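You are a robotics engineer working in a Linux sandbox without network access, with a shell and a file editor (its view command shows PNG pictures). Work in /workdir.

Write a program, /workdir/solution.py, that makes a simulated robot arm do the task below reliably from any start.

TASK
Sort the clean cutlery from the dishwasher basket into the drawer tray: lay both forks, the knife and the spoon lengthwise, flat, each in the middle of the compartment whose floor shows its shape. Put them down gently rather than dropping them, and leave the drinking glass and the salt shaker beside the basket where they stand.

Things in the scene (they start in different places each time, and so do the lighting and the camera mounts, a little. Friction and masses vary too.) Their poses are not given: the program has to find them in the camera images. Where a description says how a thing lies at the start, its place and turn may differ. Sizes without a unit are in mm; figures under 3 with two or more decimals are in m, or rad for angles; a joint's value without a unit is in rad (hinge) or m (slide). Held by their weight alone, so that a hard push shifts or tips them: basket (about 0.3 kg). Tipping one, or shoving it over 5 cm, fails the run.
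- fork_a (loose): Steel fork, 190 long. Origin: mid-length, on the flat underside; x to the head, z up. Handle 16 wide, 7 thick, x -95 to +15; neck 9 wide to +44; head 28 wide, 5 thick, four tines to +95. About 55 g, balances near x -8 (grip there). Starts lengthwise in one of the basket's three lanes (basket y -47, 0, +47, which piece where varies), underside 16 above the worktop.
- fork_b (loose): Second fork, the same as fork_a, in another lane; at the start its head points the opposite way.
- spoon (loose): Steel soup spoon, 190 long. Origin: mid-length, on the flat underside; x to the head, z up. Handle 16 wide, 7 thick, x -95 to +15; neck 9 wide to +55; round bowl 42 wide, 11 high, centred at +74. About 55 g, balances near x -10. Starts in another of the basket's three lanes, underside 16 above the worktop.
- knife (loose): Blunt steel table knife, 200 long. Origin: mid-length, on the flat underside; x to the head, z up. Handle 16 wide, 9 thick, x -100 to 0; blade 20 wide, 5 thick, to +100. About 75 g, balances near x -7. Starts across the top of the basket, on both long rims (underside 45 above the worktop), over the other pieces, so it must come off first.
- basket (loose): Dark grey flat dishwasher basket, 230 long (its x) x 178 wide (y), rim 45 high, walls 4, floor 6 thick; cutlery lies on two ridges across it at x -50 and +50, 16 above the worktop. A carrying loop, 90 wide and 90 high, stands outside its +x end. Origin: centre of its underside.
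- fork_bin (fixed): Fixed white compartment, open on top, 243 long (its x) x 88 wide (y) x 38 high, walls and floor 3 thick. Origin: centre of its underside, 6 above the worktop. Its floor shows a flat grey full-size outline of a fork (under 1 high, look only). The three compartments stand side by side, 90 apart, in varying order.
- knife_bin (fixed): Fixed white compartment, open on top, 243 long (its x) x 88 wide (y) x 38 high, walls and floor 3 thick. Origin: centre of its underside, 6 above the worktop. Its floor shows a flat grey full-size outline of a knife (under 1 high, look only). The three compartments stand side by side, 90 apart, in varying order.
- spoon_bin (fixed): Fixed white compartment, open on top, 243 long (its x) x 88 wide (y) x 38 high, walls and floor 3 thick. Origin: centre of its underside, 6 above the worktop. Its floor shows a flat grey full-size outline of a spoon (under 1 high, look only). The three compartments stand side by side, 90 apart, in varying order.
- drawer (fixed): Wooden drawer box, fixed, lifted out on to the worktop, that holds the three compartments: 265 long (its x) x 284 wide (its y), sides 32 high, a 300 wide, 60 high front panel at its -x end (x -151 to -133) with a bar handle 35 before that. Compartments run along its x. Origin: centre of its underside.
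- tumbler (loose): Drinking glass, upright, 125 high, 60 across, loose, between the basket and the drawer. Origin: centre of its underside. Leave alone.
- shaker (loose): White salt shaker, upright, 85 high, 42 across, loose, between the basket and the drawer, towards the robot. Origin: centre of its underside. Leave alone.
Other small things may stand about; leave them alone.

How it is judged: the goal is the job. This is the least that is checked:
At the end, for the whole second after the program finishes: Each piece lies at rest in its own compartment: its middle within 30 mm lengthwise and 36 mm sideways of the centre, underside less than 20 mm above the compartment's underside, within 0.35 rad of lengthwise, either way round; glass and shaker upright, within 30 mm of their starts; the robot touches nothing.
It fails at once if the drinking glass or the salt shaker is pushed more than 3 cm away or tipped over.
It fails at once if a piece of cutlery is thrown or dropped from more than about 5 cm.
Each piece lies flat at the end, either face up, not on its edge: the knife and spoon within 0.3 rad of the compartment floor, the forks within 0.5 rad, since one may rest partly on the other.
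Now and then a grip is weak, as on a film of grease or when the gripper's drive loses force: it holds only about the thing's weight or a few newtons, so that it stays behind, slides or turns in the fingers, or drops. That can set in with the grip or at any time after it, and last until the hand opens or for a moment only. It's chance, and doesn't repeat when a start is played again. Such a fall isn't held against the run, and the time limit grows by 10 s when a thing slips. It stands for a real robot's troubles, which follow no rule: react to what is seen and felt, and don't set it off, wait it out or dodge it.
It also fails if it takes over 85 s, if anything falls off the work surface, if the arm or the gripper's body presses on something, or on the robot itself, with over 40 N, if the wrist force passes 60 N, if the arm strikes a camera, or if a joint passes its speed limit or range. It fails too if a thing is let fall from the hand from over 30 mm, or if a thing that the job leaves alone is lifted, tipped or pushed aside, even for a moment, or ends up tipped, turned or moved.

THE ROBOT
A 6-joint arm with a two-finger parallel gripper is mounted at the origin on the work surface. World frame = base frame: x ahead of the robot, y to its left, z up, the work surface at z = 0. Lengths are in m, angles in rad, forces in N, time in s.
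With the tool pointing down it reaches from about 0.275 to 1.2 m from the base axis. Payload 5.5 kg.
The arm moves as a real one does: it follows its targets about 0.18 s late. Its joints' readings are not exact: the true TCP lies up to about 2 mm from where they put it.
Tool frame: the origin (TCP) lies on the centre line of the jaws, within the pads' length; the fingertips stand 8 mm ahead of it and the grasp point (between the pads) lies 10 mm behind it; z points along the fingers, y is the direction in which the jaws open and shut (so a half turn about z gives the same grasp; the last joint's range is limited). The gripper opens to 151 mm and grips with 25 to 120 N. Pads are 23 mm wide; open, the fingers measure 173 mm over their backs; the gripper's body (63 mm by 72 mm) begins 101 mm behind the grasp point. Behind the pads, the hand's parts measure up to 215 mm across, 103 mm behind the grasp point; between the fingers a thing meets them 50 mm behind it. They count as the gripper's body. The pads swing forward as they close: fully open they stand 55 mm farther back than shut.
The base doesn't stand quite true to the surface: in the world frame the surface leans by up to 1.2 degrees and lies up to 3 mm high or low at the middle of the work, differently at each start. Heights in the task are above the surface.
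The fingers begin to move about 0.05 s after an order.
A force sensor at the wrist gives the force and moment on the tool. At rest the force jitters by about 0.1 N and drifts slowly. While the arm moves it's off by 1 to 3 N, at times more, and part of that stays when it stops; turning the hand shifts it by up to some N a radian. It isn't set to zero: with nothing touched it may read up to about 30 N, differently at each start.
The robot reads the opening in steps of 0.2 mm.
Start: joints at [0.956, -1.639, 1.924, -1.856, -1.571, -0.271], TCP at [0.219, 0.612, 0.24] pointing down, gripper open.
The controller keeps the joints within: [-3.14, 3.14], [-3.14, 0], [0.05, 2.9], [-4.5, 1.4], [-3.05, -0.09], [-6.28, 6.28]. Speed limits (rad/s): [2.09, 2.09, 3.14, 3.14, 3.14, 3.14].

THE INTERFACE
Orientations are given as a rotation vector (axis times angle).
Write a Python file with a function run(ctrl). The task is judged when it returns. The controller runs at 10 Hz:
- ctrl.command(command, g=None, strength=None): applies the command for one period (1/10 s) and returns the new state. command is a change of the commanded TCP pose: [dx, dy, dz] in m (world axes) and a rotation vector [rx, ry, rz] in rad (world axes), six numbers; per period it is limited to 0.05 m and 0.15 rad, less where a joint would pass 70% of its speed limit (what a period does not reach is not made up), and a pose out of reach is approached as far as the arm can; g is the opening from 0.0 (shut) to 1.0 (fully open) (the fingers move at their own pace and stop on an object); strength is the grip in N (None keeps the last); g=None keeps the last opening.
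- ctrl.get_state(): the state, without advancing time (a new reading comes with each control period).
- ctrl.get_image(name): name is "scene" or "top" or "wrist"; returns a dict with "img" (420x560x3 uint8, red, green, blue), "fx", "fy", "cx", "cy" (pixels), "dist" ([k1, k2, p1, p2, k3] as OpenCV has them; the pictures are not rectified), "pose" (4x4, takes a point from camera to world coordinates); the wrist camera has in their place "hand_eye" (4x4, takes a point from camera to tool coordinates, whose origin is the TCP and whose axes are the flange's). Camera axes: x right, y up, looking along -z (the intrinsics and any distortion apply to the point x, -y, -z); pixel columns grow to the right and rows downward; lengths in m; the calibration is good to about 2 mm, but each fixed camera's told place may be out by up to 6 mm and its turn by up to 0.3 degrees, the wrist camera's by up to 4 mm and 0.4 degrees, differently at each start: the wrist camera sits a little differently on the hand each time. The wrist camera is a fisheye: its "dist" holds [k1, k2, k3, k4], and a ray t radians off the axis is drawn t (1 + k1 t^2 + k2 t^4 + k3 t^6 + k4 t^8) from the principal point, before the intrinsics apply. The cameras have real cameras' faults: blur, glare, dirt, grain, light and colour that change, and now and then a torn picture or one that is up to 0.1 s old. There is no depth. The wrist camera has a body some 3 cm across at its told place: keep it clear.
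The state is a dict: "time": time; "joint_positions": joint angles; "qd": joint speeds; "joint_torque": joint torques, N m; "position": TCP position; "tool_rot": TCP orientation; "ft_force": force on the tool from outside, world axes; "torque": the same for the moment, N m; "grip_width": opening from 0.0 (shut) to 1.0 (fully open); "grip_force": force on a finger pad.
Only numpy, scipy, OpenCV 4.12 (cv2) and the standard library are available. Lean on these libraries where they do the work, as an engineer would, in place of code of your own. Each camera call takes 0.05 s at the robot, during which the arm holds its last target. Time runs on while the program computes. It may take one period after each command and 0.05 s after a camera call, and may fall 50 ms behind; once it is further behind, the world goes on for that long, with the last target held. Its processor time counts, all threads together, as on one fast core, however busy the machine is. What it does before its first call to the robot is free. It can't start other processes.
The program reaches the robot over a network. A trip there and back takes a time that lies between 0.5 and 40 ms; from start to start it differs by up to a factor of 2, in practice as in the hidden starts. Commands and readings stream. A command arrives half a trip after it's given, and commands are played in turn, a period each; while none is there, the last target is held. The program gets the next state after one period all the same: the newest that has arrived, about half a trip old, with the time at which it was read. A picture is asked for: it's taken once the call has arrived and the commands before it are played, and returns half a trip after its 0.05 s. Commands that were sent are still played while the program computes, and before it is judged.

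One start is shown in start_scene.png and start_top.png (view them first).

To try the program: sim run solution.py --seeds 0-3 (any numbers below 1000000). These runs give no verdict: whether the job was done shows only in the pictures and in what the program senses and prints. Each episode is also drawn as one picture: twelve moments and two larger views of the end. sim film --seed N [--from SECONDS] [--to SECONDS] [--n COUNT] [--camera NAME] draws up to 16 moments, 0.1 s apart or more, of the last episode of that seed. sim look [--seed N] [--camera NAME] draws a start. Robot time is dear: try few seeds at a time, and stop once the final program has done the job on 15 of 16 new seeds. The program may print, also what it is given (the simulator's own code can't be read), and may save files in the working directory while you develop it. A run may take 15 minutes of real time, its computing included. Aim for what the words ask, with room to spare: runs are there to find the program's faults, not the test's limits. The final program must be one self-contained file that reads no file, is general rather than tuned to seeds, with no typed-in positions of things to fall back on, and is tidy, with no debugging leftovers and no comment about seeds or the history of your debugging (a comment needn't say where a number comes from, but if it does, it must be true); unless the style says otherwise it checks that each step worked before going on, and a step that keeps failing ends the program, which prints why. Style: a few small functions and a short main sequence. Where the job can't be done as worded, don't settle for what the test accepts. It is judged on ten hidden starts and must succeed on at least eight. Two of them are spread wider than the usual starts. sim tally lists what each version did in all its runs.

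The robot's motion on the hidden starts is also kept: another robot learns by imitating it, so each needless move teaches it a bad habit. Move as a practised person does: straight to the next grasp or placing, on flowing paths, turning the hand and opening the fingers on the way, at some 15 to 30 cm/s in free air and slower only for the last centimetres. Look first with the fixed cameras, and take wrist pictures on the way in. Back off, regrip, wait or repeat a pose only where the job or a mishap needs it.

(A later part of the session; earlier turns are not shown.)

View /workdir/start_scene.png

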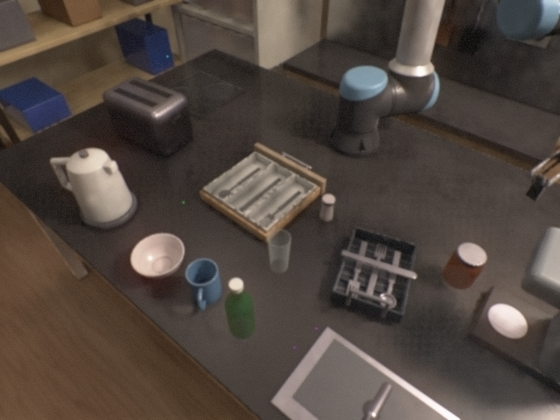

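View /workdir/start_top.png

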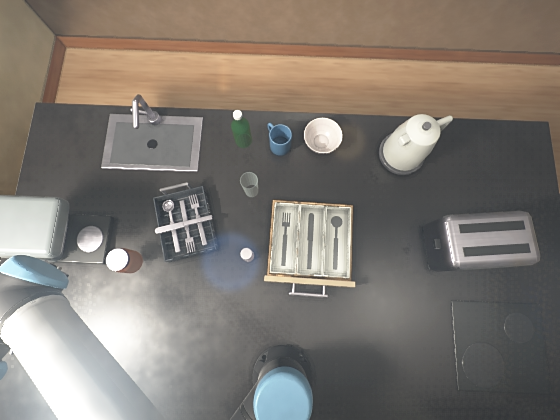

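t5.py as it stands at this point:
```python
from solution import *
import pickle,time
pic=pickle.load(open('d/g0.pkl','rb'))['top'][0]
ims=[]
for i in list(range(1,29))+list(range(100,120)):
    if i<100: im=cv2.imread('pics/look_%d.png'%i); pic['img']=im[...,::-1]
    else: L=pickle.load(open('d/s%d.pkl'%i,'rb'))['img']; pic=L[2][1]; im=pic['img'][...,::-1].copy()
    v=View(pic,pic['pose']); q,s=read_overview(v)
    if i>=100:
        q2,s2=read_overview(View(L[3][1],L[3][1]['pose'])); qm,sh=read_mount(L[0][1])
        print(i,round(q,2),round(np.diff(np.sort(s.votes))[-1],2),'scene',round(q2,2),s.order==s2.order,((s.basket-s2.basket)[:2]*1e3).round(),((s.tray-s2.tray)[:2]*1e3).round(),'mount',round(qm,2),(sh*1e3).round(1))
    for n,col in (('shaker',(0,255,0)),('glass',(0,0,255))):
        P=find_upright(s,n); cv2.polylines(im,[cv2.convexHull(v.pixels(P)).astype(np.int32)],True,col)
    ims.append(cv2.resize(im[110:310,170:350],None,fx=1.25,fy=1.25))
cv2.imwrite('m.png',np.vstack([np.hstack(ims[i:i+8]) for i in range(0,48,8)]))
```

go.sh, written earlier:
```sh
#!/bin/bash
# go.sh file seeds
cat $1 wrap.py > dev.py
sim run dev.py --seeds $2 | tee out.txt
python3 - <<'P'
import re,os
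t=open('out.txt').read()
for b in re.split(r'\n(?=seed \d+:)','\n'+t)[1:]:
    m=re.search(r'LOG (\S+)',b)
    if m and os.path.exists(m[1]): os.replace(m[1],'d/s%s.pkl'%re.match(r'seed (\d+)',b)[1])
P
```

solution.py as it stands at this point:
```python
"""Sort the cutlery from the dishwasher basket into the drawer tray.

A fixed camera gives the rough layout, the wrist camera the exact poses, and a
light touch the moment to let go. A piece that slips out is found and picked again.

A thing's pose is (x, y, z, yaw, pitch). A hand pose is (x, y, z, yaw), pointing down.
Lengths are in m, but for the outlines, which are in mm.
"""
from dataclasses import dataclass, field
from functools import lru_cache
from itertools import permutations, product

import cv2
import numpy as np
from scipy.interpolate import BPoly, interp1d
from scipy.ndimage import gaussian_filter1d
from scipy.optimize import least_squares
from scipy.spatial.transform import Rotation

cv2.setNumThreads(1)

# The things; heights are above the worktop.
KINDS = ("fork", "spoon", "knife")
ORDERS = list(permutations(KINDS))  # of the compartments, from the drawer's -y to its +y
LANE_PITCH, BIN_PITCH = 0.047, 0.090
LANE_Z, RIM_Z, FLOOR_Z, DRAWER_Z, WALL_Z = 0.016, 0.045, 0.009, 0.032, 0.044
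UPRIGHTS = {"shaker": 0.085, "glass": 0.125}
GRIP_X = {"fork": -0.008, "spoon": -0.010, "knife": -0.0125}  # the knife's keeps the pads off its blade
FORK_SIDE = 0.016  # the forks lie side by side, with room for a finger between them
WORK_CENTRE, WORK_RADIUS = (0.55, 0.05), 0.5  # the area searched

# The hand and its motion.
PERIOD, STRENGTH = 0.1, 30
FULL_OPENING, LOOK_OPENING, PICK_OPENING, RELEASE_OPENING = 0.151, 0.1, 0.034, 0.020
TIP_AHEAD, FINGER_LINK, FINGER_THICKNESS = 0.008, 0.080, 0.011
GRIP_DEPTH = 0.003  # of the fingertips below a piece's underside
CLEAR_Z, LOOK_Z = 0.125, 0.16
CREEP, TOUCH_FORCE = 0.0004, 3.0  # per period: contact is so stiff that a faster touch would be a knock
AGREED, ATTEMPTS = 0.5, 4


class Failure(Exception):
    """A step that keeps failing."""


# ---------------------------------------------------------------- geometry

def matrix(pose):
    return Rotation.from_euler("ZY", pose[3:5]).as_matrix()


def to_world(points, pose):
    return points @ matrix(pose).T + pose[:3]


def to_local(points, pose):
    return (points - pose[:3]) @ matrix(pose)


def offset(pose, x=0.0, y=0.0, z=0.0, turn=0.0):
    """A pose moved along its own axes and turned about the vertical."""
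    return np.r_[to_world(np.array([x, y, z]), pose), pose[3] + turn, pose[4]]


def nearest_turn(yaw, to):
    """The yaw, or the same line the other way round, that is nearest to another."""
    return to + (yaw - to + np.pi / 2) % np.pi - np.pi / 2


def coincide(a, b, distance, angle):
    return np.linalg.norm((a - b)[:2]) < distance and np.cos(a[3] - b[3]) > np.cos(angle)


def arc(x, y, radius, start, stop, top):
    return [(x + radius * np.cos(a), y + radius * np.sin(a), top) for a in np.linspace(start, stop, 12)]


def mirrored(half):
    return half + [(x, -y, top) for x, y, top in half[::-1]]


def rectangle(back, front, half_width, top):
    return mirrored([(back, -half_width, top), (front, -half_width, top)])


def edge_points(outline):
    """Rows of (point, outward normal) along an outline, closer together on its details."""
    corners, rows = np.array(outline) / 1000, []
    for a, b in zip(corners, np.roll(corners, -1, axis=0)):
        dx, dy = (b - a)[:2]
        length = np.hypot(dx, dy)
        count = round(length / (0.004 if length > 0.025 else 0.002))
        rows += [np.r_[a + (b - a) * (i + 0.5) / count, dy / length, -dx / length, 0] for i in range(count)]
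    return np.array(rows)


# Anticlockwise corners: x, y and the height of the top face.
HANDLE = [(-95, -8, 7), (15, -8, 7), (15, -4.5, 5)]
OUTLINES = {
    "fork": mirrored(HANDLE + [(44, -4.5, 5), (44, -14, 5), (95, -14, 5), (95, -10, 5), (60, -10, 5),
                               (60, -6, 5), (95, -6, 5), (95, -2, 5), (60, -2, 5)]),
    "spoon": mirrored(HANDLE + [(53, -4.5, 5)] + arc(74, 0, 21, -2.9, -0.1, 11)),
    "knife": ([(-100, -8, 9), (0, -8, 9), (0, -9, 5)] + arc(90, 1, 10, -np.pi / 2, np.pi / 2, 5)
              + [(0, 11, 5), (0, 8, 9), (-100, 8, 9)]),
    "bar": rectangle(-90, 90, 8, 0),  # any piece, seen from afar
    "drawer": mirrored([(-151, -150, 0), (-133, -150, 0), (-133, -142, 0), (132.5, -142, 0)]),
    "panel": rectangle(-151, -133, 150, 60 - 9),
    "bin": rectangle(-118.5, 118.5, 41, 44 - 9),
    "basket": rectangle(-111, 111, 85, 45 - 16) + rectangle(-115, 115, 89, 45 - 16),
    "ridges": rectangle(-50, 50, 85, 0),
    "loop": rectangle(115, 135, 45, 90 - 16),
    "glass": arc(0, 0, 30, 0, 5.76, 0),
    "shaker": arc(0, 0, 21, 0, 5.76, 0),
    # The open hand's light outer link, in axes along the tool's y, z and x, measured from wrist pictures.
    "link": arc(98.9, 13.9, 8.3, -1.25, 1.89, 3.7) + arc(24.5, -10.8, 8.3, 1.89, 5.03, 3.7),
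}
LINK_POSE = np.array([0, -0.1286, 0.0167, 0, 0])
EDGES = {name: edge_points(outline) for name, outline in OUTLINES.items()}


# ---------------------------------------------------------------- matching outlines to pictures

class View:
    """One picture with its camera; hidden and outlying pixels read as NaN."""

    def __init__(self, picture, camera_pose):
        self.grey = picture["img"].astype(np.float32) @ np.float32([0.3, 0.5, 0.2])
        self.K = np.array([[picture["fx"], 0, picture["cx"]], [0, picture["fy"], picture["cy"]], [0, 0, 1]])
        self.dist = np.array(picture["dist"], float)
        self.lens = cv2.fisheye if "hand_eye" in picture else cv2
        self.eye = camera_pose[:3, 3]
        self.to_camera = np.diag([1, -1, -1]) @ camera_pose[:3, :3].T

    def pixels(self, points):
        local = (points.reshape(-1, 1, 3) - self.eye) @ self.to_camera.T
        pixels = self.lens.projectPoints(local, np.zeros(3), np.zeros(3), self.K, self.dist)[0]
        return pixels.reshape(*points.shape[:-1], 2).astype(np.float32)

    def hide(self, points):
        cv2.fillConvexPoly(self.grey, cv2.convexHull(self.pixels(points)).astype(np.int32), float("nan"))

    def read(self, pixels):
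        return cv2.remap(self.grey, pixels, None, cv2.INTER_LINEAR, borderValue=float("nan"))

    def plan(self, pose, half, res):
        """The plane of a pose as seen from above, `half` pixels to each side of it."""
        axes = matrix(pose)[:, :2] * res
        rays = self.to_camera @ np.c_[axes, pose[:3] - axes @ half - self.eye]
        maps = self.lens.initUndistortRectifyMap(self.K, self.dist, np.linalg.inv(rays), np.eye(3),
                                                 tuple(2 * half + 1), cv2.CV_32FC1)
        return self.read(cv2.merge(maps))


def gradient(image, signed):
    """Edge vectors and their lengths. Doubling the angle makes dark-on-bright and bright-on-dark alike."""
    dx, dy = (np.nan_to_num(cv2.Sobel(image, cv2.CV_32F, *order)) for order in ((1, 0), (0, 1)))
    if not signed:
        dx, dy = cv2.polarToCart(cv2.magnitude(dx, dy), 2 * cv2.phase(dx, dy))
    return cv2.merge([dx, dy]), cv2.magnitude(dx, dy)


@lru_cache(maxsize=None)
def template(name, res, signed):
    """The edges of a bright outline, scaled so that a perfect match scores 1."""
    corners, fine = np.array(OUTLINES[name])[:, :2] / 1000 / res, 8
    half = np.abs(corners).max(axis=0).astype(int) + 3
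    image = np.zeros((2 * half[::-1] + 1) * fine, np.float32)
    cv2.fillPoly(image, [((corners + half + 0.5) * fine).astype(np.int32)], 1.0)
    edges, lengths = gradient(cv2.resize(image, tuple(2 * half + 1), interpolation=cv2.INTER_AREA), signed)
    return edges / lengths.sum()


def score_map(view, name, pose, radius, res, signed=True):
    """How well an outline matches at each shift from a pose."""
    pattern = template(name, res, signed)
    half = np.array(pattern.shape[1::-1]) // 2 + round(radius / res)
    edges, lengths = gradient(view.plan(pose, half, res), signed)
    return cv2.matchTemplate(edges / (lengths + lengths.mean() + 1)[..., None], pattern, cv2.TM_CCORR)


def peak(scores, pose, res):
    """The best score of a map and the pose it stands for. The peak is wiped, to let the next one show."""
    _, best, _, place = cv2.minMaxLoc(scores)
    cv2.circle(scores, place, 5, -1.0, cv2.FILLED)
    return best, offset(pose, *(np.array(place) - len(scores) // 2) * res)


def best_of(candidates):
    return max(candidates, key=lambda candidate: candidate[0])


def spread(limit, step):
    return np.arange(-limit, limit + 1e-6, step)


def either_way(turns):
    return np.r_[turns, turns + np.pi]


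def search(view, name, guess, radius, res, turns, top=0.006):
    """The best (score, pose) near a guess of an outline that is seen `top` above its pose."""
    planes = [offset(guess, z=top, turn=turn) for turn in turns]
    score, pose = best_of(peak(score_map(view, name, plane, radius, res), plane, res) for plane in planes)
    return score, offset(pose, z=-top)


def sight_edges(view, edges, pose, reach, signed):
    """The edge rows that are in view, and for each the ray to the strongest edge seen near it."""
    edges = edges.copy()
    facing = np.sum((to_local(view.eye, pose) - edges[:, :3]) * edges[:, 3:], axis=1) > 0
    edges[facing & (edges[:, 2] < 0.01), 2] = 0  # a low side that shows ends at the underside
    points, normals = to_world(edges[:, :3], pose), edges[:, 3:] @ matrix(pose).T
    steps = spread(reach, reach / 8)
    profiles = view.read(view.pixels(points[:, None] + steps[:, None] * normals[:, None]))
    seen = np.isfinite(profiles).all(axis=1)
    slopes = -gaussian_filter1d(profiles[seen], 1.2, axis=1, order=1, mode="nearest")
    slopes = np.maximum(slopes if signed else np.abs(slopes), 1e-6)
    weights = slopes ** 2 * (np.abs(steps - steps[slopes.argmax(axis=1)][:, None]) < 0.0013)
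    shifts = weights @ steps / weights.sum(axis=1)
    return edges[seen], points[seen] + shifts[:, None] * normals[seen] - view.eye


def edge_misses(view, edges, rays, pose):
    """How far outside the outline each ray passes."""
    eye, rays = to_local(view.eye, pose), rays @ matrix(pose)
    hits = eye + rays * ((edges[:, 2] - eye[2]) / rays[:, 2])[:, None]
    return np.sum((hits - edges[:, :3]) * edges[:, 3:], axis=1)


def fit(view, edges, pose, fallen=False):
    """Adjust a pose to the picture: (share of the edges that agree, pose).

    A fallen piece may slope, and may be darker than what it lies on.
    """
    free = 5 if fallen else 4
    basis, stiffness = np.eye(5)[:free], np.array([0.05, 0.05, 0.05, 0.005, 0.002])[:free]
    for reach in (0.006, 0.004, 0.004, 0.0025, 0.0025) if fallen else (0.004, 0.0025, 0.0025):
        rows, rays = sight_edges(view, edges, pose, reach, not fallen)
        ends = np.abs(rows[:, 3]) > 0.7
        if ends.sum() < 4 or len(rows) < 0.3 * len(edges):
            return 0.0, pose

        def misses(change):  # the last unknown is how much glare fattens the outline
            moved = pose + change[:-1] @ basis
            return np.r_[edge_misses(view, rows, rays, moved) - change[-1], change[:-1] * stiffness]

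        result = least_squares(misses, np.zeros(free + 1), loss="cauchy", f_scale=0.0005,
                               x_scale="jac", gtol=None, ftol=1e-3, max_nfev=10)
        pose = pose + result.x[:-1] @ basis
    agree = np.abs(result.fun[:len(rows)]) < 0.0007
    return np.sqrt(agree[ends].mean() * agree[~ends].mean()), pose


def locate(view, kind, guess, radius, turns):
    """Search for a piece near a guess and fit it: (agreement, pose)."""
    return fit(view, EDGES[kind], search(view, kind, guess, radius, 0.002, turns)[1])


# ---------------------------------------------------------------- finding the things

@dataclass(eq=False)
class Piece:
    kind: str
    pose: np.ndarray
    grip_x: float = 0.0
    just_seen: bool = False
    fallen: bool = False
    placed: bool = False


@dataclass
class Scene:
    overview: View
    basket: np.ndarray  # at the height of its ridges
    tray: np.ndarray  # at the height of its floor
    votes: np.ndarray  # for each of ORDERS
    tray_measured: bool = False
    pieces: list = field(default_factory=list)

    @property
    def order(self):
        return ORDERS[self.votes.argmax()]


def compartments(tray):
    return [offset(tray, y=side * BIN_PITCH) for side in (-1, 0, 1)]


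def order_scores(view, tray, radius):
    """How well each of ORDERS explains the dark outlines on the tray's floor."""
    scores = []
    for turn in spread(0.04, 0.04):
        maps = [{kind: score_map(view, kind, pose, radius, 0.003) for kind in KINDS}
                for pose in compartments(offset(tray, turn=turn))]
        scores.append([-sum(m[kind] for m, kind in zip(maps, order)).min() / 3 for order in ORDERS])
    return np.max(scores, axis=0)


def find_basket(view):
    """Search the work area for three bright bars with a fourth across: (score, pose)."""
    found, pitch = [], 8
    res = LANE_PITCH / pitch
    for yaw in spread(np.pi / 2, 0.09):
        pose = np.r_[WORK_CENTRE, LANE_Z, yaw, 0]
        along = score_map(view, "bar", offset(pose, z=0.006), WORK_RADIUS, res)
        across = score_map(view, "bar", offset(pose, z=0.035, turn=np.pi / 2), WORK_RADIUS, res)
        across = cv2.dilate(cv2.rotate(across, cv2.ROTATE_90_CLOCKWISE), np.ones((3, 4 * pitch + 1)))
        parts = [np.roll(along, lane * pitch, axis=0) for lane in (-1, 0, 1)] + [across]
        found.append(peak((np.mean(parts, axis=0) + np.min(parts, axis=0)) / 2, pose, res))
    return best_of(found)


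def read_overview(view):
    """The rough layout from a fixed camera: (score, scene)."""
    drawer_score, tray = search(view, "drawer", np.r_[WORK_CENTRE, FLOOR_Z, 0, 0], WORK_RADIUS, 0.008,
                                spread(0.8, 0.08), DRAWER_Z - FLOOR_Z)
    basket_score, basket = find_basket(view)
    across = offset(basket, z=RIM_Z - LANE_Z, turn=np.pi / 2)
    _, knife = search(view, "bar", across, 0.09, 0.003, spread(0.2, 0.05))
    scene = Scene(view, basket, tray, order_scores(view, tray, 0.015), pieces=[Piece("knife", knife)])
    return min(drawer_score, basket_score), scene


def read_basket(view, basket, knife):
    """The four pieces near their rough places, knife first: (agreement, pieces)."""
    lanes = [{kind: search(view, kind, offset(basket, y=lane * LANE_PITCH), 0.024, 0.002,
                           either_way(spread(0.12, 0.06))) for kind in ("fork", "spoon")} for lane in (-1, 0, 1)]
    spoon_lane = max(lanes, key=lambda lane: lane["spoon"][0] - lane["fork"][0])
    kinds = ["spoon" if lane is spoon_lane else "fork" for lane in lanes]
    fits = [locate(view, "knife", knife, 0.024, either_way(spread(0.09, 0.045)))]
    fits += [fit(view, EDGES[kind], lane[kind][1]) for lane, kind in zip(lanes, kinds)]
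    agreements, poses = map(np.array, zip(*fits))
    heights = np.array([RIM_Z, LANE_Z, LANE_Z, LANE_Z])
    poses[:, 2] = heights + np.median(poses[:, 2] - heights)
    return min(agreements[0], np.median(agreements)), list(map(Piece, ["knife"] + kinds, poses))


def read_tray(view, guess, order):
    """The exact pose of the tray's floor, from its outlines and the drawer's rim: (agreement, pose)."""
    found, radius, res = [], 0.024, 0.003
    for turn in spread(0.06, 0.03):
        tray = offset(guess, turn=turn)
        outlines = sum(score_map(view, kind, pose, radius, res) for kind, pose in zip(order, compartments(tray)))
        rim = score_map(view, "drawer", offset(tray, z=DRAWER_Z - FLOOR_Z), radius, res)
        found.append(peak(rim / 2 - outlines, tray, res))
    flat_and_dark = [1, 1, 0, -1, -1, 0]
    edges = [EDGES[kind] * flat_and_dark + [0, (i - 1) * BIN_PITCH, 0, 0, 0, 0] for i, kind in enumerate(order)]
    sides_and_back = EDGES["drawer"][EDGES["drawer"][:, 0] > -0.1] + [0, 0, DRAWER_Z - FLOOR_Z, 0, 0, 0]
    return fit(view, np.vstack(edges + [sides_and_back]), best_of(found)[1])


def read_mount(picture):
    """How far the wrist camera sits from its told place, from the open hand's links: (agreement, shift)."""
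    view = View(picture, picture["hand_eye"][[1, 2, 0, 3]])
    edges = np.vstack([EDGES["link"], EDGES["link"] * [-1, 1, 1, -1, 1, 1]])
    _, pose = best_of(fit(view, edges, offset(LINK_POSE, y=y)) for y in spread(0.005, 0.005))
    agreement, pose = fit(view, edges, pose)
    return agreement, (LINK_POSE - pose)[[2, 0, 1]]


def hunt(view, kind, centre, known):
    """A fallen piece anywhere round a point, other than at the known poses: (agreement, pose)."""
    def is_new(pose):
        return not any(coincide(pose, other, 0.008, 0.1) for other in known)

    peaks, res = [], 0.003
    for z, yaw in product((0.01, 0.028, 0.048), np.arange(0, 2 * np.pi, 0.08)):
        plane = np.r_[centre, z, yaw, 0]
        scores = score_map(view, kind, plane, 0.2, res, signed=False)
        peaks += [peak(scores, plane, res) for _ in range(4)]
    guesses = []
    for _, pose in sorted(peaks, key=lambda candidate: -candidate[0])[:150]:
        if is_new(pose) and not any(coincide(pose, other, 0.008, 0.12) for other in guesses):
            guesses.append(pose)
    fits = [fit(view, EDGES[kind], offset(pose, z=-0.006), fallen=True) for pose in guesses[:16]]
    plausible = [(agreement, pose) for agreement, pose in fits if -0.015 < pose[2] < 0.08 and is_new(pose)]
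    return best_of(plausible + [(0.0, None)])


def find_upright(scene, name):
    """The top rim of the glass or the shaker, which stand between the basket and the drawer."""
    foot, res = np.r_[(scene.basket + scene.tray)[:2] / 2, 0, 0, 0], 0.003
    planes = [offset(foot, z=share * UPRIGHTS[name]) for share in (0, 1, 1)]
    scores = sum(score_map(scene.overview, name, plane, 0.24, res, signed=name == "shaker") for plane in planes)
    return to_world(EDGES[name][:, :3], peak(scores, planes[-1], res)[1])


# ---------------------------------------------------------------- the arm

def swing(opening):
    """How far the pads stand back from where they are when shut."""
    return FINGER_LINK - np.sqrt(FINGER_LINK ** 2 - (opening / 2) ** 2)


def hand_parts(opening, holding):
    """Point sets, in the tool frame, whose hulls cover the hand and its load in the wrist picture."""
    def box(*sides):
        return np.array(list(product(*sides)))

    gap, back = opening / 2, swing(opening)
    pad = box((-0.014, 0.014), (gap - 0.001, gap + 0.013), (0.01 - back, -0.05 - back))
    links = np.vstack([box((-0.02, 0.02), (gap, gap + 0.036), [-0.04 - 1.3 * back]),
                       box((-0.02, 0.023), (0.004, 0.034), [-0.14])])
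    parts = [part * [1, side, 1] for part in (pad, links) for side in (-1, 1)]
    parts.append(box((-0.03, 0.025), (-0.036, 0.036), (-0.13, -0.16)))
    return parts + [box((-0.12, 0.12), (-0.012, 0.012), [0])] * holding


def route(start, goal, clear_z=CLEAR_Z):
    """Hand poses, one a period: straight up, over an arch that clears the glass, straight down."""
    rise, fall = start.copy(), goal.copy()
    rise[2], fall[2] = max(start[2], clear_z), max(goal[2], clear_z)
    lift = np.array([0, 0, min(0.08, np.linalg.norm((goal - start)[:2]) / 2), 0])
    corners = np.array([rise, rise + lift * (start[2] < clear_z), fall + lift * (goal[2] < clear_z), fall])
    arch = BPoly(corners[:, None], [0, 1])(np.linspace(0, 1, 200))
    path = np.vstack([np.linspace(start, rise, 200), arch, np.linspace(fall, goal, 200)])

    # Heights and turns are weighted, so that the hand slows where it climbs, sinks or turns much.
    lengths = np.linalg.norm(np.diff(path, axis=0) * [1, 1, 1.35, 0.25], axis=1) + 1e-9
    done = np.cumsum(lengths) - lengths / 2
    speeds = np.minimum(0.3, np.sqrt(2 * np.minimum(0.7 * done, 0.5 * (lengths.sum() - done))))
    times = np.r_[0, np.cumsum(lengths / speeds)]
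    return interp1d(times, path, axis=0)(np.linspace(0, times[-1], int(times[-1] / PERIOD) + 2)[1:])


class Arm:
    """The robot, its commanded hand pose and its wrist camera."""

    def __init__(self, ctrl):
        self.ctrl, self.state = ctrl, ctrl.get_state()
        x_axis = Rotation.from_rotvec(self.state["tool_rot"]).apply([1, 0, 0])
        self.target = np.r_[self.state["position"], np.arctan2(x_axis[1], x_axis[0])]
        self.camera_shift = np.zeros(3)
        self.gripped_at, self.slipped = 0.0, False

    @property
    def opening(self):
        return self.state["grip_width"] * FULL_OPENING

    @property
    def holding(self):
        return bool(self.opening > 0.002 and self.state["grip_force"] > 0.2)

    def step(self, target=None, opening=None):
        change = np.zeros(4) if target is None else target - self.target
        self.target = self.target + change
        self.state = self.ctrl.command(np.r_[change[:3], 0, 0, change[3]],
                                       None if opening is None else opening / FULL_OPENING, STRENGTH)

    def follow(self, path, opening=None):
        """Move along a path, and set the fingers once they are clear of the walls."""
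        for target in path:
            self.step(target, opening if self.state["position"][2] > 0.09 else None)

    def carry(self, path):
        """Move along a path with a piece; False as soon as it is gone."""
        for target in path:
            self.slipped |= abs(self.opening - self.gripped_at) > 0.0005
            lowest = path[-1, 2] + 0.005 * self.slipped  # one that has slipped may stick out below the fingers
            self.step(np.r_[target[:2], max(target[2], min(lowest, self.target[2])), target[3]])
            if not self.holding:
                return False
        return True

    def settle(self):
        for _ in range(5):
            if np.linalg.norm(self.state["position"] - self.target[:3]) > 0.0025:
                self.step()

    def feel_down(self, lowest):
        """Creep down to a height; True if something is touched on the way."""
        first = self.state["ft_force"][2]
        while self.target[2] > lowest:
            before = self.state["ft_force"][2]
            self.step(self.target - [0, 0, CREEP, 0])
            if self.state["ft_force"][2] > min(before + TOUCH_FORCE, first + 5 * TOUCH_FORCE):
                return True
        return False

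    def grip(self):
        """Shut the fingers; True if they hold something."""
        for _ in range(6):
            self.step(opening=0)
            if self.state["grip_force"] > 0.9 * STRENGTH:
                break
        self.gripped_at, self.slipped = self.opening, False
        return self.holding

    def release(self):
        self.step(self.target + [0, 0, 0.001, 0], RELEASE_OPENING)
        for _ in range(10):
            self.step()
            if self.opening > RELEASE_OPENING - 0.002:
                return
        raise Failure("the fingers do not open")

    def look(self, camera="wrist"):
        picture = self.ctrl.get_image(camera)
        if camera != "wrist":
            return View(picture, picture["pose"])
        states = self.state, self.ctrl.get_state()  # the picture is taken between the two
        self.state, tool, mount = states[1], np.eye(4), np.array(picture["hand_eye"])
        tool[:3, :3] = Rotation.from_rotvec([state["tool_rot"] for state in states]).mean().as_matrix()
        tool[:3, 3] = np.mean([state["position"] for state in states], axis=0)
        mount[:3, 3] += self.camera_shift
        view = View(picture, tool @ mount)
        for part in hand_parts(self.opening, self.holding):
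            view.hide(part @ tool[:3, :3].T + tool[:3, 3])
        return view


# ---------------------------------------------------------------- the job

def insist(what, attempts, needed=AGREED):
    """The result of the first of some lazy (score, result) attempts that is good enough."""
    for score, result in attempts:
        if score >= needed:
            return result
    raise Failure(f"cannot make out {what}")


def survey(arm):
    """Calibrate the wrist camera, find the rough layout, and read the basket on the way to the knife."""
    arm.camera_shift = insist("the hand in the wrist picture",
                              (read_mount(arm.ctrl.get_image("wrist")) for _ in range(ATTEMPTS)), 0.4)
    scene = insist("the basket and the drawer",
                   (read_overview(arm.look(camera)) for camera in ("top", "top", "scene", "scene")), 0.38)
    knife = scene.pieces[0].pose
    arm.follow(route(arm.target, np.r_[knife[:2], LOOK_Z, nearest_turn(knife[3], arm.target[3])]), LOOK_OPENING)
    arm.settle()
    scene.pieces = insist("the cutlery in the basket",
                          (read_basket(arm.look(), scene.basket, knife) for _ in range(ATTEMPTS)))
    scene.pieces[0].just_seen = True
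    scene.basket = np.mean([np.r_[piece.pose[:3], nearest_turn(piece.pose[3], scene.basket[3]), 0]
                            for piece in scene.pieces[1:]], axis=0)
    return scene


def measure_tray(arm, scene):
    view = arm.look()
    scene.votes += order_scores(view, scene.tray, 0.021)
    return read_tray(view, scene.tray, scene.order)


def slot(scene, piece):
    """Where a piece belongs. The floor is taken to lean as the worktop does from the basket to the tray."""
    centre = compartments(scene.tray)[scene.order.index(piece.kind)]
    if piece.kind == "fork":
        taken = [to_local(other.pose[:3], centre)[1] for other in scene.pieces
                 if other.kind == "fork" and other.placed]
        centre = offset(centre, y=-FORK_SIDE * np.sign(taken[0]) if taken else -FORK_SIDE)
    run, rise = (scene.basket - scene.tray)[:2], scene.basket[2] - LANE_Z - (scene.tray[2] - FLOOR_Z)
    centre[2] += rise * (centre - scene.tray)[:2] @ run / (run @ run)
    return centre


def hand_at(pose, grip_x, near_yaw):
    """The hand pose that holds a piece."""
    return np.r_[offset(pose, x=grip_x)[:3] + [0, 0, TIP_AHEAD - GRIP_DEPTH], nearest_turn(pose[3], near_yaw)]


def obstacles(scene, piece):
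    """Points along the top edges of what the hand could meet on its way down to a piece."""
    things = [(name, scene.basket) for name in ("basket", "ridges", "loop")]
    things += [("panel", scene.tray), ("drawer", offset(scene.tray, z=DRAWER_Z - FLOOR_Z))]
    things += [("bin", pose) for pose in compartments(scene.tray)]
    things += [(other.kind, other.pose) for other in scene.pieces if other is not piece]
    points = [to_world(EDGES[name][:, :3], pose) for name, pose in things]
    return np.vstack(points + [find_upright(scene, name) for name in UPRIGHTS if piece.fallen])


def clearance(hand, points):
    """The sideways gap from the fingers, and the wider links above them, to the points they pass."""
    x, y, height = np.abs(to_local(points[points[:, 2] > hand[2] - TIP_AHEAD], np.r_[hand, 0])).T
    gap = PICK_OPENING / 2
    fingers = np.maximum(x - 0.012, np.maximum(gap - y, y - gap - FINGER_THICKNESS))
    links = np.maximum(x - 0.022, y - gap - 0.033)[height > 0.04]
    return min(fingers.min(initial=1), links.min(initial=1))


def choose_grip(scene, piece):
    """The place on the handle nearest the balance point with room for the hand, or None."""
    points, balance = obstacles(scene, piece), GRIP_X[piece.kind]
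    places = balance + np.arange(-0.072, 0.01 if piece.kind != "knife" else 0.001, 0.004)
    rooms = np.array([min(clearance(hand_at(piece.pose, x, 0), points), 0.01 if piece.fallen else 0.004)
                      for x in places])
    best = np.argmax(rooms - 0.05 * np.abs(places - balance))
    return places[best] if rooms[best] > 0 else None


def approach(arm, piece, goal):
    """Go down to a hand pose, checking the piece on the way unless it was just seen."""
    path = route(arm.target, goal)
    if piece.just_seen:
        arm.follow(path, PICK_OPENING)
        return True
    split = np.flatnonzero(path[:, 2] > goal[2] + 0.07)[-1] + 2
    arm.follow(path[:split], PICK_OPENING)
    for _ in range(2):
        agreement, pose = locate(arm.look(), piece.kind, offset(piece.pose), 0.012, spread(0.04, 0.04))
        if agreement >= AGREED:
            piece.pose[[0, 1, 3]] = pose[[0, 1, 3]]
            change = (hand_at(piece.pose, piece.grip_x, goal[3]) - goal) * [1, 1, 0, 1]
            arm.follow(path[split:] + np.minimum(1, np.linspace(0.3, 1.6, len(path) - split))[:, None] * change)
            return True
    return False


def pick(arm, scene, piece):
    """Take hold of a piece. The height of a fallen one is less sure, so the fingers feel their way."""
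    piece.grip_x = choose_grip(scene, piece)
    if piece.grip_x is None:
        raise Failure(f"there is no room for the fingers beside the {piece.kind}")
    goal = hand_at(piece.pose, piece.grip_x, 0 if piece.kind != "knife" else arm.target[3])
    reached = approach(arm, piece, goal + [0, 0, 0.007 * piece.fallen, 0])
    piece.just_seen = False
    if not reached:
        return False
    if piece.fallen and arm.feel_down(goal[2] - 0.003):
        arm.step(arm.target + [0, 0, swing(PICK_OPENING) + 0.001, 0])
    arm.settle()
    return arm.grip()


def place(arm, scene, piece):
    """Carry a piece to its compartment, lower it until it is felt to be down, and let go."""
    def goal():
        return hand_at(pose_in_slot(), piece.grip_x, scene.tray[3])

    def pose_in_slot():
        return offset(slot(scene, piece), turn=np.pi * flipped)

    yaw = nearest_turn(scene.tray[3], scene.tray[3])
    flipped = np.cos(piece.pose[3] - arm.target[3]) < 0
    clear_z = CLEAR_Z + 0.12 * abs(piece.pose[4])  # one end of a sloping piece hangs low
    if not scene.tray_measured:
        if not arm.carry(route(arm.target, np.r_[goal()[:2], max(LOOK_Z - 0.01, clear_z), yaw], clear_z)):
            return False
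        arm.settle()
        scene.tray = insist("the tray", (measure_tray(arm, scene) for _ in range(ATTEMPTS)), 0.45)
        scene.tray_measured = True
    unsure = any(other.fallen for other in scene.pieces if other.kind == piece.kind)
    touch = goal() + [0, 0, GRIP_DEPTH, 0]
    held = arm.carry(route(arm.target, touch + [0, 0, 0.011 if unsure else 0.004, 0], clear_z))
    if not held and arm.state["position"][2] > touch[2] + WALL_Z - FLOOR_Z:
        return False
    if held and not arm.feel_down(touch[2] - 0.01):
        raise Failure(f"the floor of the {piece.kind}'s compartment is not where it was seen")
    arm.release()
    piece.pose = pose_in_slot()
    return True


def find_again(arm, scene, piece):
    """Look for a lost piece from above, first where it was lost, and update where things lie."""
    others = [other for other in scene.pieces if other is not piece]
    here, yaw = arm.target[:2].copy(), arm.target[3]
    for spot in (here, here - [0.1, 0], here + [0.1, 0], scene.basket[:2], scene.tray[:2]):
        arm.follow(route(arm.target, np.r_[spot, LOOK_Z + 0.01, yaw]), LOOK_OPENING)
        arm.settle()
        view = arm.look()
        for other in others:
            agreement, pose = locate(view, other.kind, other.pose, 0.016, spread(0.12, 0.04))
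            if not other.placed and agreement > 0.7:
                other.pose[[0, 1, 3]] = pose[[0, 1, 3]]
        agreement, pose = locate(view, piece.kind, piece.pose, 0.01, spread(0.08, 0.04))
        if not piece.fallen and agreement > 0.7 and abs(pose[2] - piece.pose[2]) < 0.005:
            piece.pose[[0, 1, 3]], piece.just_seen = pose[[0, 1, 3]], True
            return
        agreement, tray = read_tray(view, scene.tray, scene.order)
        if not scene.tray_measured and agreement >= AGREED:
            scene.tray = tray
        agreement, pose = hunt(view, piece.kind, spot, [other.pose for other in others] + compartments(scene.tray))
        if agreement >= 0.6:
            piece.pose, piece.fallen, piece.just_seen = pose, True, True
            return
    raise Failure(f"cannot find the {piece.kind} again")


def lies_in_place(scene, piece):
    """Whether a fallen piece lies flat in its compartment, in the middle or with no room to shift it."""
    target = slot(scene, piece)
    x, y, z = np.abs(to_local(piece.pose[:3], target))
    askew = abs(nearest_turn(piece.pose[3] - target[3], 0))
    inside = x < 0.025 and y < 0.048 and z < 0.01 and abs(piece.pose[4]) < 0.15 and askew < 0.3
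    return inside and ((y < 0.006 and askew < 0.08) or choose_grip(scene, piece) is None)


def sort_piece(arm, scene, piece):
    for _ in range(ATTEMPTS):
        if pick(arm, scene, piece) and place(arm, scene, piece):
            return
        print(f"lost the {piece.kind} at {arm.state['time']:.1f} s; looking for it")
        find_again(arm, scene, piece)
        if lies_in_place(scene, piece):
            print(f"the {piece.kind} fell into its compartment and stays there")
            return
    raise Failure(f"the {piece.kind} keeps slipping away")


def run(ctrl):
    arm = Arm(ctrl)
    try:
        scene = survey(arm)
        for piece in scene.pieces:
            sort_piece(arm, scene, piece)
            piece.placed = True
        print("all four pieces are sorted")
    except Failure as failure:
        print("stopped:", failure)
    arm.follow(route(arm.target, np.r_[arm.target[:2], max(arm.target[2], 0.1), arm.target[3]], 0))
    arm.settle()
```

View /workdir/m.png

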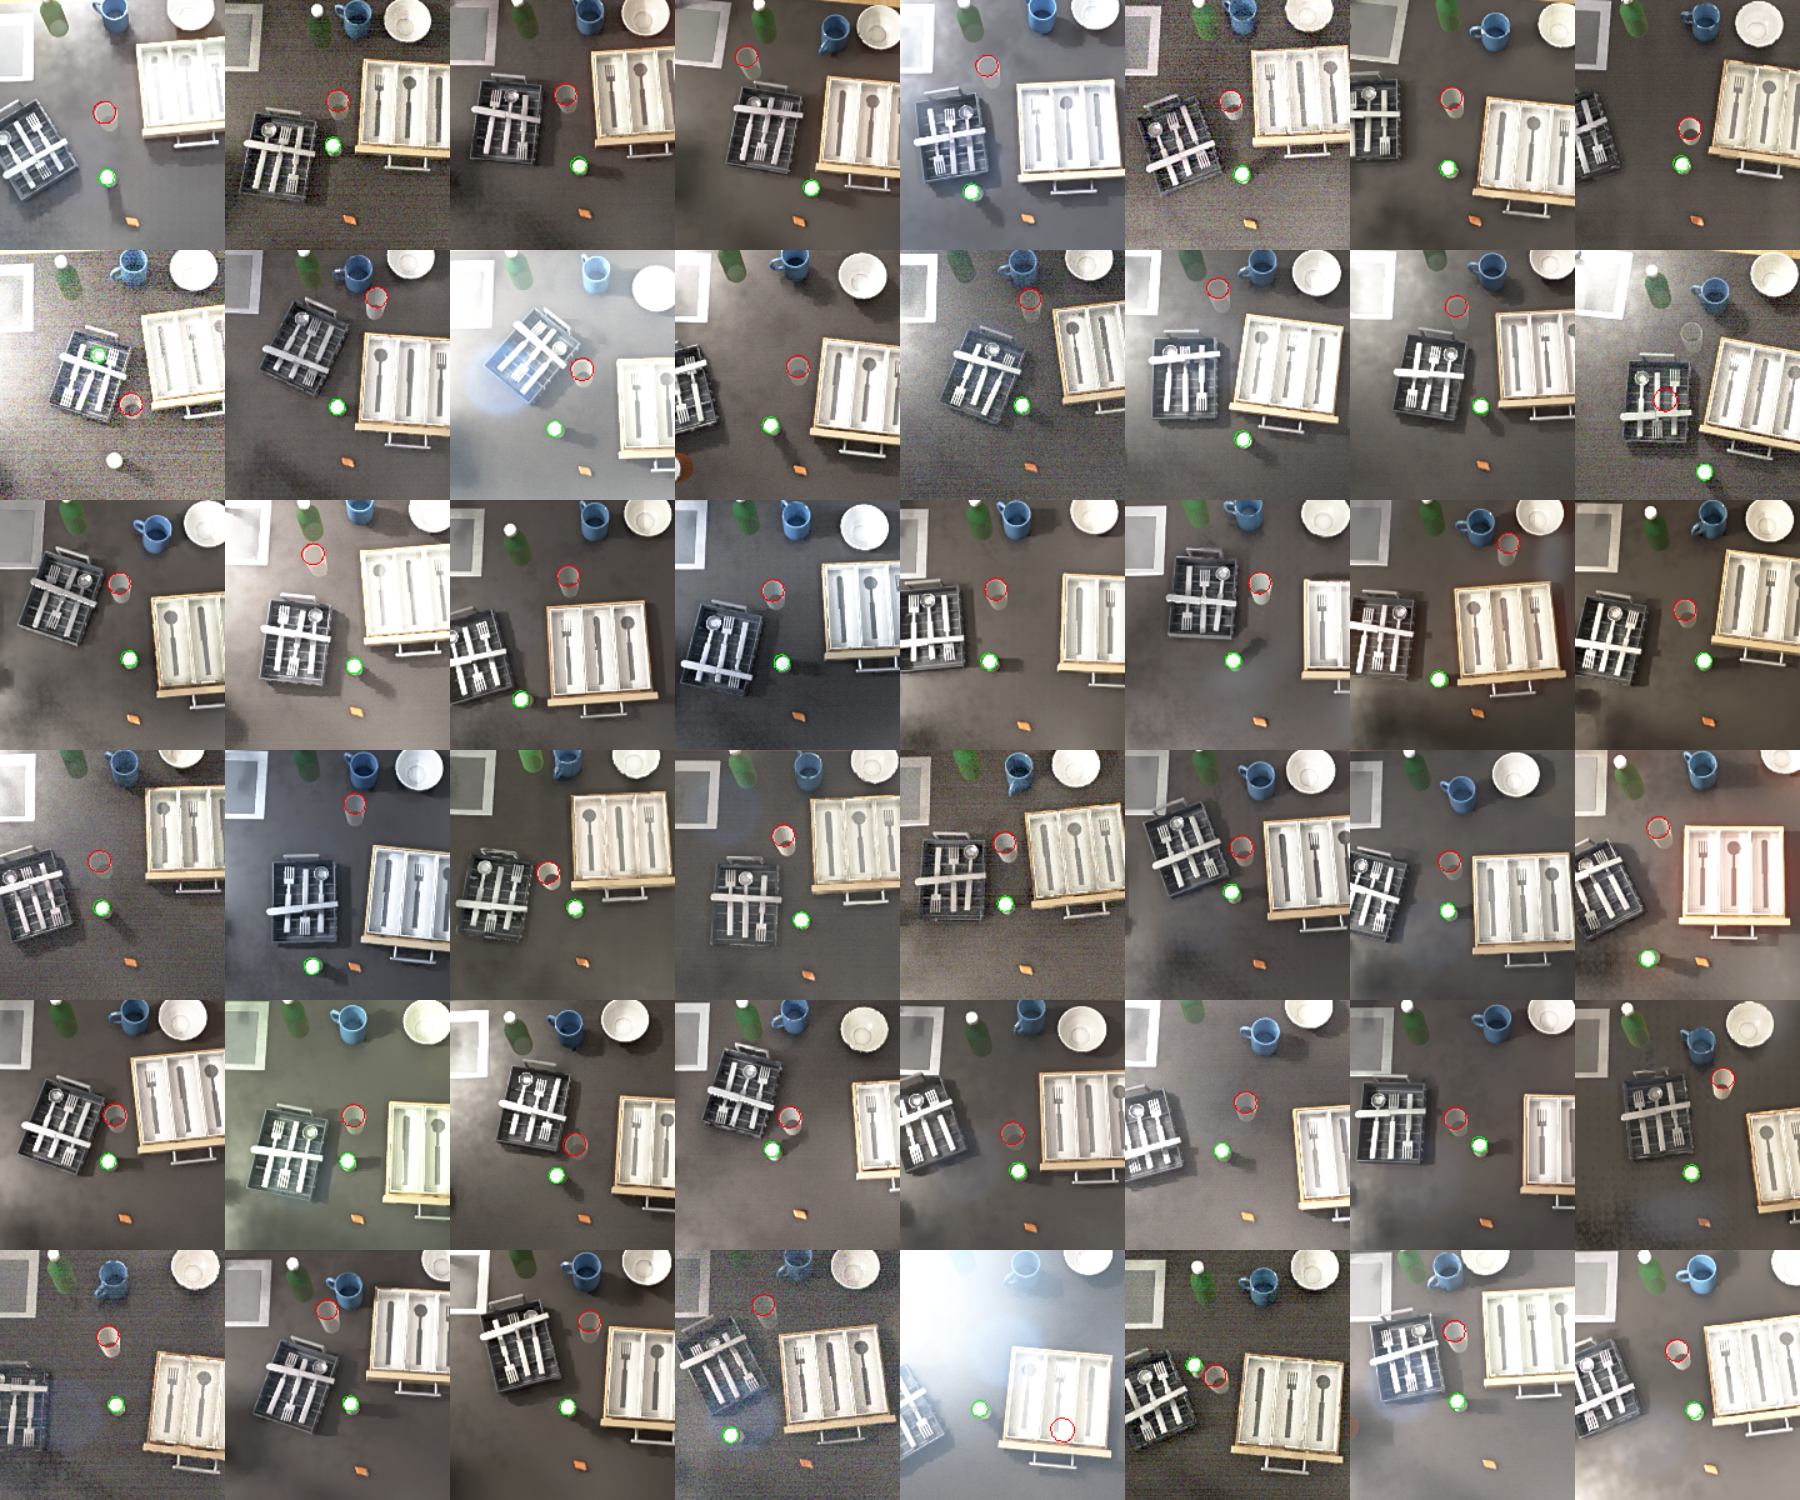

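```bash
cd /workdir; python3 - <<'E'
s=open('solution.py').read()
def rep(a,b):
    global s
    assert s.count(a)==1,a
    s=s.replace(a,b)
rep('''    basket_score, basket = find_basket(view)
''','''    votes = order_scores(view, tray, 0.015)
    view.hide(to_world(box((-0.155, 0.135), (-0.145, 0.145), (0, WALL_Z)), tray))
    basket_score, basket = find_basket(view)
''')
rep('''    scene = Scene(view, basket, tray, order_scores(view, tray, 0.015), pieces=[Piece("knife", knife)])
    return min(drawer_score, basket_score), scene
''','''    view.hide(to_world(box((-0.11, 0.11), (-0.085, 0.085), [0]), basket))
    return min(drawer_score, basket_score), Scene(view, basket, tray, votes, [Piece("knife", knife)])
''')
rep('''    overview: View
''','''    overview: View  # from a fixed camera, with the basket and the drawer hidden
''')
rep('''    tray_measured: bool = False
    pieces: list = field(default_factory=list)
''','''    pieces: list
    tray_measured: bool = False
''')
rep("import dataclass, field","import dataclass")
rep('''    def box(*sides):
        return np.array(list(product(*sides)))

''','')
rep('''def arc(''','''def box(*sides):
    return np.array(list(product(*sides)))


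def arc(''')
rep("plane, 0.24, res","plane, 0.3, res")
rep('''    def settle(self):''','''    def settle(self, within=0.0015):''')
rep("> 0.0025:\n                self.step()","> within:\n                self.step()")
rep('''    arm.settle()
    return arm.grip()''','''    arm.settle(0.004)
    return arm.grip()''')
rep('''    for _ in range(2):
        agreement, pose = locate(arm.look(), piece.kind, offset(piece.pose), 0.012, spread(0.04, 0.04))
        if agreement >= AGREED:
''','''    for trusted in (0.004, 0.015):  # a larger shift may be a stale picture, so it has to show in a second one
        agreement, pose = locate(arm.look(), piece.kind, piece.pose, 0.014, spread(0.04, 0.04))
        if agreement >= AGREED and abs(to_local(pose[:3], piece.pose)[1]) < trusted:
''')
a=s.index('def place(');b=s.index('def find_again')
s=s[:a]+'''def place(arm, scene, piece):
    """Carry a piece to its compartment, lower it until it is felt to be down, and let go."""
    turn = 0 if np.cos(piece.pose[3] - arm.target[3]) > 0 else np.pi
    clear_z = CLEAR_Z + 0.12 * abs(piece.pose[4])  # one end of a sloping piece hangs low
    if not scene.tray_measured:
        above = hand_at(offset(slot(scene, piece), z=clear_z + 0.01, turn=turn), piece.grip_x, scene.tray[3])
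        if not arm.carry(route(arm.target, above, clear_z)):
            return False
        arm.settle()
        scene.tray = insist("the tray", (measure_tray(arm, scene) for _ in range(ATTEMPTS)), 0.45)
        scene.tray_measured = True
    pose = offset(slot(scene, piece), turn=turn)
    touch = hand_at(offset(pose, z=GRIP_DEPTH), piece.grip_x, scene.tray[3])
    unsure = any(other.fallen for other in scene.pieces if other.kind == piece.kind)
    held = arm.carry(route(arm.target, touch + [0, 0, 0.011 if unsure else 0.004, 0], clear_z))
    if not held and arm.state["position"][2] > touch[2] + 0.02:
        return False
    if held and not arm.feel_down(touch[2] - 0.01):
        raise Failure(f"the floor of the {piece.kind}'s compartment is not where it was seen")
    arm.release()
    piece.pose = pose
    return True


'''+s[b:]
open('solution.py','w').write(s)
w=open('wrap.py').read()
w=w.replace("    S = {","""    if G.get('TRUTH'):
        gr = Arm.grip; ap = G['approach']; cur = {}
        def appr(a, p, g): cur['p'] = p; cur['first'] = p.pose.copy(); return ap(a, p, g)
        G['approach'] = appr
        def grip(s):
            s.step(); s.step(); p = cur['p']; q, t = fit(s.look(), EDGES[p.kind], p.pose)
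            print('        still', round(q, 2), 'vs first', mm(t - cur['first']), 'vs used', mm(t - p.pose)); return gr(s)
        Arm.grip = grip
    S = {""")
open('wrap.py','w').write(w)
E
python3 t5.py | cut -c1-70; ./go.sh solution.py 7-9 "{}; TRUTH=1"; ./go.sh solution.py 10-10 "{0:6, 2:17}"
```

```text
100 0.5 0.11 scene 0.53 True [ -0. -12.] [-16.  -1.] mount 0.7 [1.8 1.
101 0.67 0.11 scene 0.67 True [5. 2.] [16.  1.] mount 0.77 [ 0.7 -0.2 
102 0.59 0.09 scene 0.53 True [17.  6.] [-8.  0.] mount 0.85 [-1.7  0.
103 0.58 0.09 scene 0.55 True [-1. 19.] [16. 16.] mount 0.75 [ 1.1 -1.
104 0.66 0.1 scene 0.59 True [ 6. -2.] [10.  8.] mount 0.85 [1.4 1.2 1
105 0.61 0.09 scene 0.58 True [22. 12.] [ 7. 22.] mount 0.76 [-1.2 -3.
106 0.58 0.09 scene 0.58 True [1. 6.] [17.  7.] mount 0.72 [-0.1 -1.3 
107 0.52 0.08 scene 0.59 True [  4. -12.] [-24.  -2.] mount 0.69 [-0.4
108 0.57 0.08 scene 0.56 True [13. -1.] [32.  3.] mount 0.73 [ 3.   0.
109 0.67 0.11 scene 0.63 True [ -6. -19.] [-15.  -9.] mount 0.73 [-0.8
110 0.56 0.12 scene 0.58 True [-18.   1.] [8. 0.] mount 0.85 [2.  0.3 
111 0.6 0.1 scene 0.63 True [19. -9.] [-16.  -1.] mount 0.68 [ 0.7 -1.
112 0.63 0.08 scene 0.57 True [-12.   6.] [17. 15.] mount 0.73 [-1.1 -
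113 0.64 0.1 scene 0.64 True [13.  2.] [25.  6.] mount 0.76 [-4.  -0.1
114 0.6 0.09 scene 0.55 True [  4. -11.] [-16.   1.] mount 0.76 [ 1.2 
115 0.58 0.08 scene 0.59 True [0. 9.] [-17.  15.] mount 0.75 [-1.9  0.
116 0.59 0.09 scene 0.6 True [0. 0.] [-22.  10.] mount 0.82 [-2.7  1.6
117 0.61 0.07 scene 0.62 True [14. 12.] [-15.   9.] mount 0.59 [-1.7  
118 0.68 0.08 scene 0.63 True [4. 7.] [21.  4.] mount 0.71 [-1.   1.9 
119 0.62 0.1 scene 0.62 True [17. 20.] [-12.   8.] mount 0.85 [3.  0. 
seed 7: ran (38.95 s, 0.43 s of it while the program computed)
  peaks (forces smoothed over 0.04 s; joint_speed as a share of its limit): {'wrist_N': 25.57, 'joint_speed': 0.31}
  printed:
        0.1 read_mount (0.8, array([-1. ,  1.4,  1.9]))
        0.4 read_overview (0.68, array([0.7 , 0.52, 0.6 , 0.47, 0.48, 0.53], dtype=float32))
        2.8 locate ('knife', 0.97, array([  4.2,   7.6,   5.6, -28.1,   0. ]))
        2.8 read_basket (0.89, 3.9)
            still 0.55 vs first [ 5.4 -2.7 80.5 -1.2  0. ] vs used [ 5.4 -2.7 80.5 -1.2  0. ]
        7.7 read_tray (0.99, array([477.5, -81. ,   7.3,  15.6,   0. ]))
            touch True dz 1.2 crept 3.6 w 13.9 F 36.2 
       12.2 locate ('fork', 0.81, array([-5.9,  4.4, -3.8,  9.6,  0. ]))
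       12.3 locate ('fork', 0.8, array([-5.8,  3.8, -1.4,  6.5,  0. ]))
            still 0.96 vs first [-4.7  3.8  4.6  2.5  0. ] vs used [ 1.1 -0.1  4.6 -4.   0. ]
            touch True dz 0.5 crept 4.4 w 13.7 F 36.7 
       21.4 locate ('spoon', 0.94, array([-5.8,  3.8, -2.9,  7.8,  0. ]))
       21.5 locate ('spoon', 0.97, array([-5.4,  2.9,  4.8,  6. ,  0. ]))
            still 0.95 vs first [-4.8  2.7  6.7  4.5  0. ] vs used [ 0.6 -0.2  6.7 -1.6  0. ]
            touch True dz 0.9 crept 4.0 w 13.9 F 36.5 
       30.2 locate ('fork', 0.87, array([-5. ,  3.6, -1.4,  4.9,  0. ]))
       30.2 locate ('fork', 0.9, array([-5.2,  3.2, -1.4,  3.3,  0. ]))
            still 0.77 vs first [-4.4  3.   0.7  5.2  0. ] vs used [ 0.8 -0.2  0.7  1.9  0. ]
            touch True dz 0.5 crept 4.4 w 13.9 F 37.6 
    all four pieces are sorted
    LOG d/r16193723.pkl
seed 8: ran (40.28 s, 0.54 s of it while the program computed)
  peaks (forces smoothed over 0.04 s; joint_speed as a share of its limit): {'wrist_N': 26.1, 'joint_speed': 0.3}
  printed:
        0.1 read_mount (0.66, array([0.3, 2.1, 1.3]))
        0.5 read_overview (0.49, array([0.52, 0.47, 0.46, 0.52, 0.59, 0.69], dtype=float32))
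        3.0 locate ('knife', 0.98, array([-0.9, 12.8, -1.6, -4.6,  0. ]))
        3.0 read_basket (0.93, -2.0)
            still 0.93 vs first [-0.8 -0.2 -1.   1.6  0. ] vs used [-0.8 -0.2 -1.   1.6  0. ]
        8.9 read_tray (0.89, array([ 575.1, -137.6,    7.3, -108.1,    0. ]))
            touch True dz 1.2 crept 3.6 w 13.9 F 35.3 
       14.3 locate ('fork', 0.78, array([-5.3, -0.5, -1. ,  0.2,  0. ]))
            still 0.93 vs first [-5.6 -0.   0.4 -5.6  0. ] vs used [-0.3  0.5  0.4 -5.7  0. ]
            touch True dz 0.8 crept 4.0 w 13.7 F 33.9 
       22.9 locate ('fork', 0.92, array([-5.3, -0.5, -2.2,  2.9,  0. ]))
            still 0.88 vs first [-5.2  0.  -1.6  0.4  0. ] vs used [ 0.1  0.5 -1.6 -2.4  0. ]
            touch True dz 0.8 crept 4.0 w 13.7 F 35.8 
       31.6 locate ('spoon', 0.95, array([-4.8, -0.5, -1.3,  1.9,  0. ]))
            still 0.99 vs first [-4.6 -0.2  2.8 -1.5  0. ] vs used [ 0.2  0.3  2.8 -3.3  0. ]
            touch True dz 1.0 crept 4.0 w 13.7 F 39.6 
    all four pieces are sorted
    LOG d/r16195669.pkl
seed 9: ran (39.07 s, 0.41 s of it while the program computed)
  peaks (forces smoothed over 0.04 s; joint_speed as a share of its limit): {'wrist_N': 20.95, 'joint_speed': 0.29}
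  printed:
        0.1 read_mount (0.61, array([-0.2, -2.2,  1.2]))
        0.5 read_overview (0.56, array([0.5 , 0.42, 0.58, 0.45, 0.44, 0.41], dtype=float32))
        3.5 locate ('knife', 0.96, array([ -0.9,   7.5,  -0.5, -15.3,   0. ]))
        3.5 read_basket (0.83, -3.1)
            still 0.94 vs first [-0.4 -0.5  2.5  3.1  0. ] vs used [-0.4 -0.5  2.5  3.1  0. ]
        7.8 read_tray (0.99, array([ 595.3, -144.1,   10.1,  104.7,    0. ]))
            touch True dz -1.1 crept 6.0 w 13.9 F 37.2 
       12.6 locate ('fork', 0.89, array([-0.8,  4.3, -2.6, -8.9,  0. ]))
            still 0.83 vs first [-1.   4.7 -2.6 -6.8  0. ] vs used [-0.2  0.4 -2.6  2.1  0. ]
            touch True dz -1.9 crept 6.8 w 13.7 F 34.0 
       21.0 locate ('spoon', 0.95, array([-0.7,  1.6, -0.6, -2.6,  0. ]))
            still 0.98 vs first [-0.9  1.8  6.5 -4.3  0. ] vs used [-0.2  0.2  6.5 -1.8  0. ]
            touch True dz -2.5 crept 7.6 w 13.7 F 38.1 
       30.3 locate ('fork', 0.71, array([ -0.6,   3.4, -10.2, -15.4,   0. ]))
            still 0.88 vs first [-0.1  1.8  1.9 -4.1  0. ] vs used [ 0.5 -1.6  1.9 11.3  0. ]
            touch True dz -1.9 crept 6.8 w 13.7 F 34.4 
    all four pieces are sorted
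    LOG d/r16196072.pkl
seed 7 drawn, picture: /workdir/pics/film_34_7.png
seed 8 drawn, picture: /workdir/pics/film_34_8.png
seed 9 drawn, picture: /workdir/pics/film_34_9.png
3 run
seed 10: ran (21.43 s, 1.98 s of it while the program computed)
  peaks (forces smoothed over 0.04 s; joint_speed as a share of its limit): {'wrist_N': 11.49, 'joint_speed': 0.28}
  printed:
        0.1 read_mount (0.83, array([ 1.9,  2.3, -1.1]))
        0.6 read_overview (0.59, array([0.52, 0.7 , 0.47, 0.6 , 0.52, 0.48], dtype=float32))
        3.4 locate ('knife', 0.86, array([ -3.5,  -9.6,   2.4, -22.1,   0. ]))
        3.4 read_basket (0.86, 0.5)
       INJECT at [542.9 200.2  52. ]
    lost the knife at 5.2 s; looking for it
        6.5 locate ('fork', 0.79, array([-0.3,  0.5,  0.5,  2.6,  0. ]))
        6.5 locate ('fork', 0.88, array([-0.5,  0.3, -0.2, -2.2,  0. ]))
        6.5 locate ('spoon', 0.95, array([-0.5,  0.2, -0.2, -1.7,  0. ]))
        6.5 locate ('knife', 0.92, array([-0.4,  0.1,  2.4, -0.7,  0. ]))
       10.9 read_tray (0.91, array([ 494.5, -117.1,    9.4,  -31.1,    0. ]))
            touch True dz 0.4 crept 4.4 w 13.9 F 31.6 
       15.4 locate ('fork', 0.69, array([-0.9,  4. , -2. , -0.5,  0. ]))
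       INJECT at [555.5  60.1 175.5]
    lost the fork at 18.0 s; looking for it
       18.7 locate ('knife', 0.0, array([-2.3,  0.2, -3.4, -0.7,  0. ]))
       18.7 locate ('fork', 0.76, array([ -4.3,   2.7,   3.9, -18.3,   0. ]))
       18.8 locate ('spoon', 0.69, array([ -3.8,   0.4,   4.1, -16.5,   0. ]))
       18.8 locate ('fork', 0.5, array([ -2.8,  11.9,  -2. , -37.9,   0. ]))
       18.8 read_tray (0.75, array([ 495.6, -117. ,    8.9,  -30.5,    0. ]))
       20.0 hunt ('fork', 0.71, array([ 520.9,  -51.5,   17.9, 3065.5,   -6.2]))
       grip fork None None
    stopped: there is no room for the fingers beside the fork
    LOG d/r16234024.pkl
seed 10 drawn, picture: /workdir/pics/film_35_10.png
1 run
```

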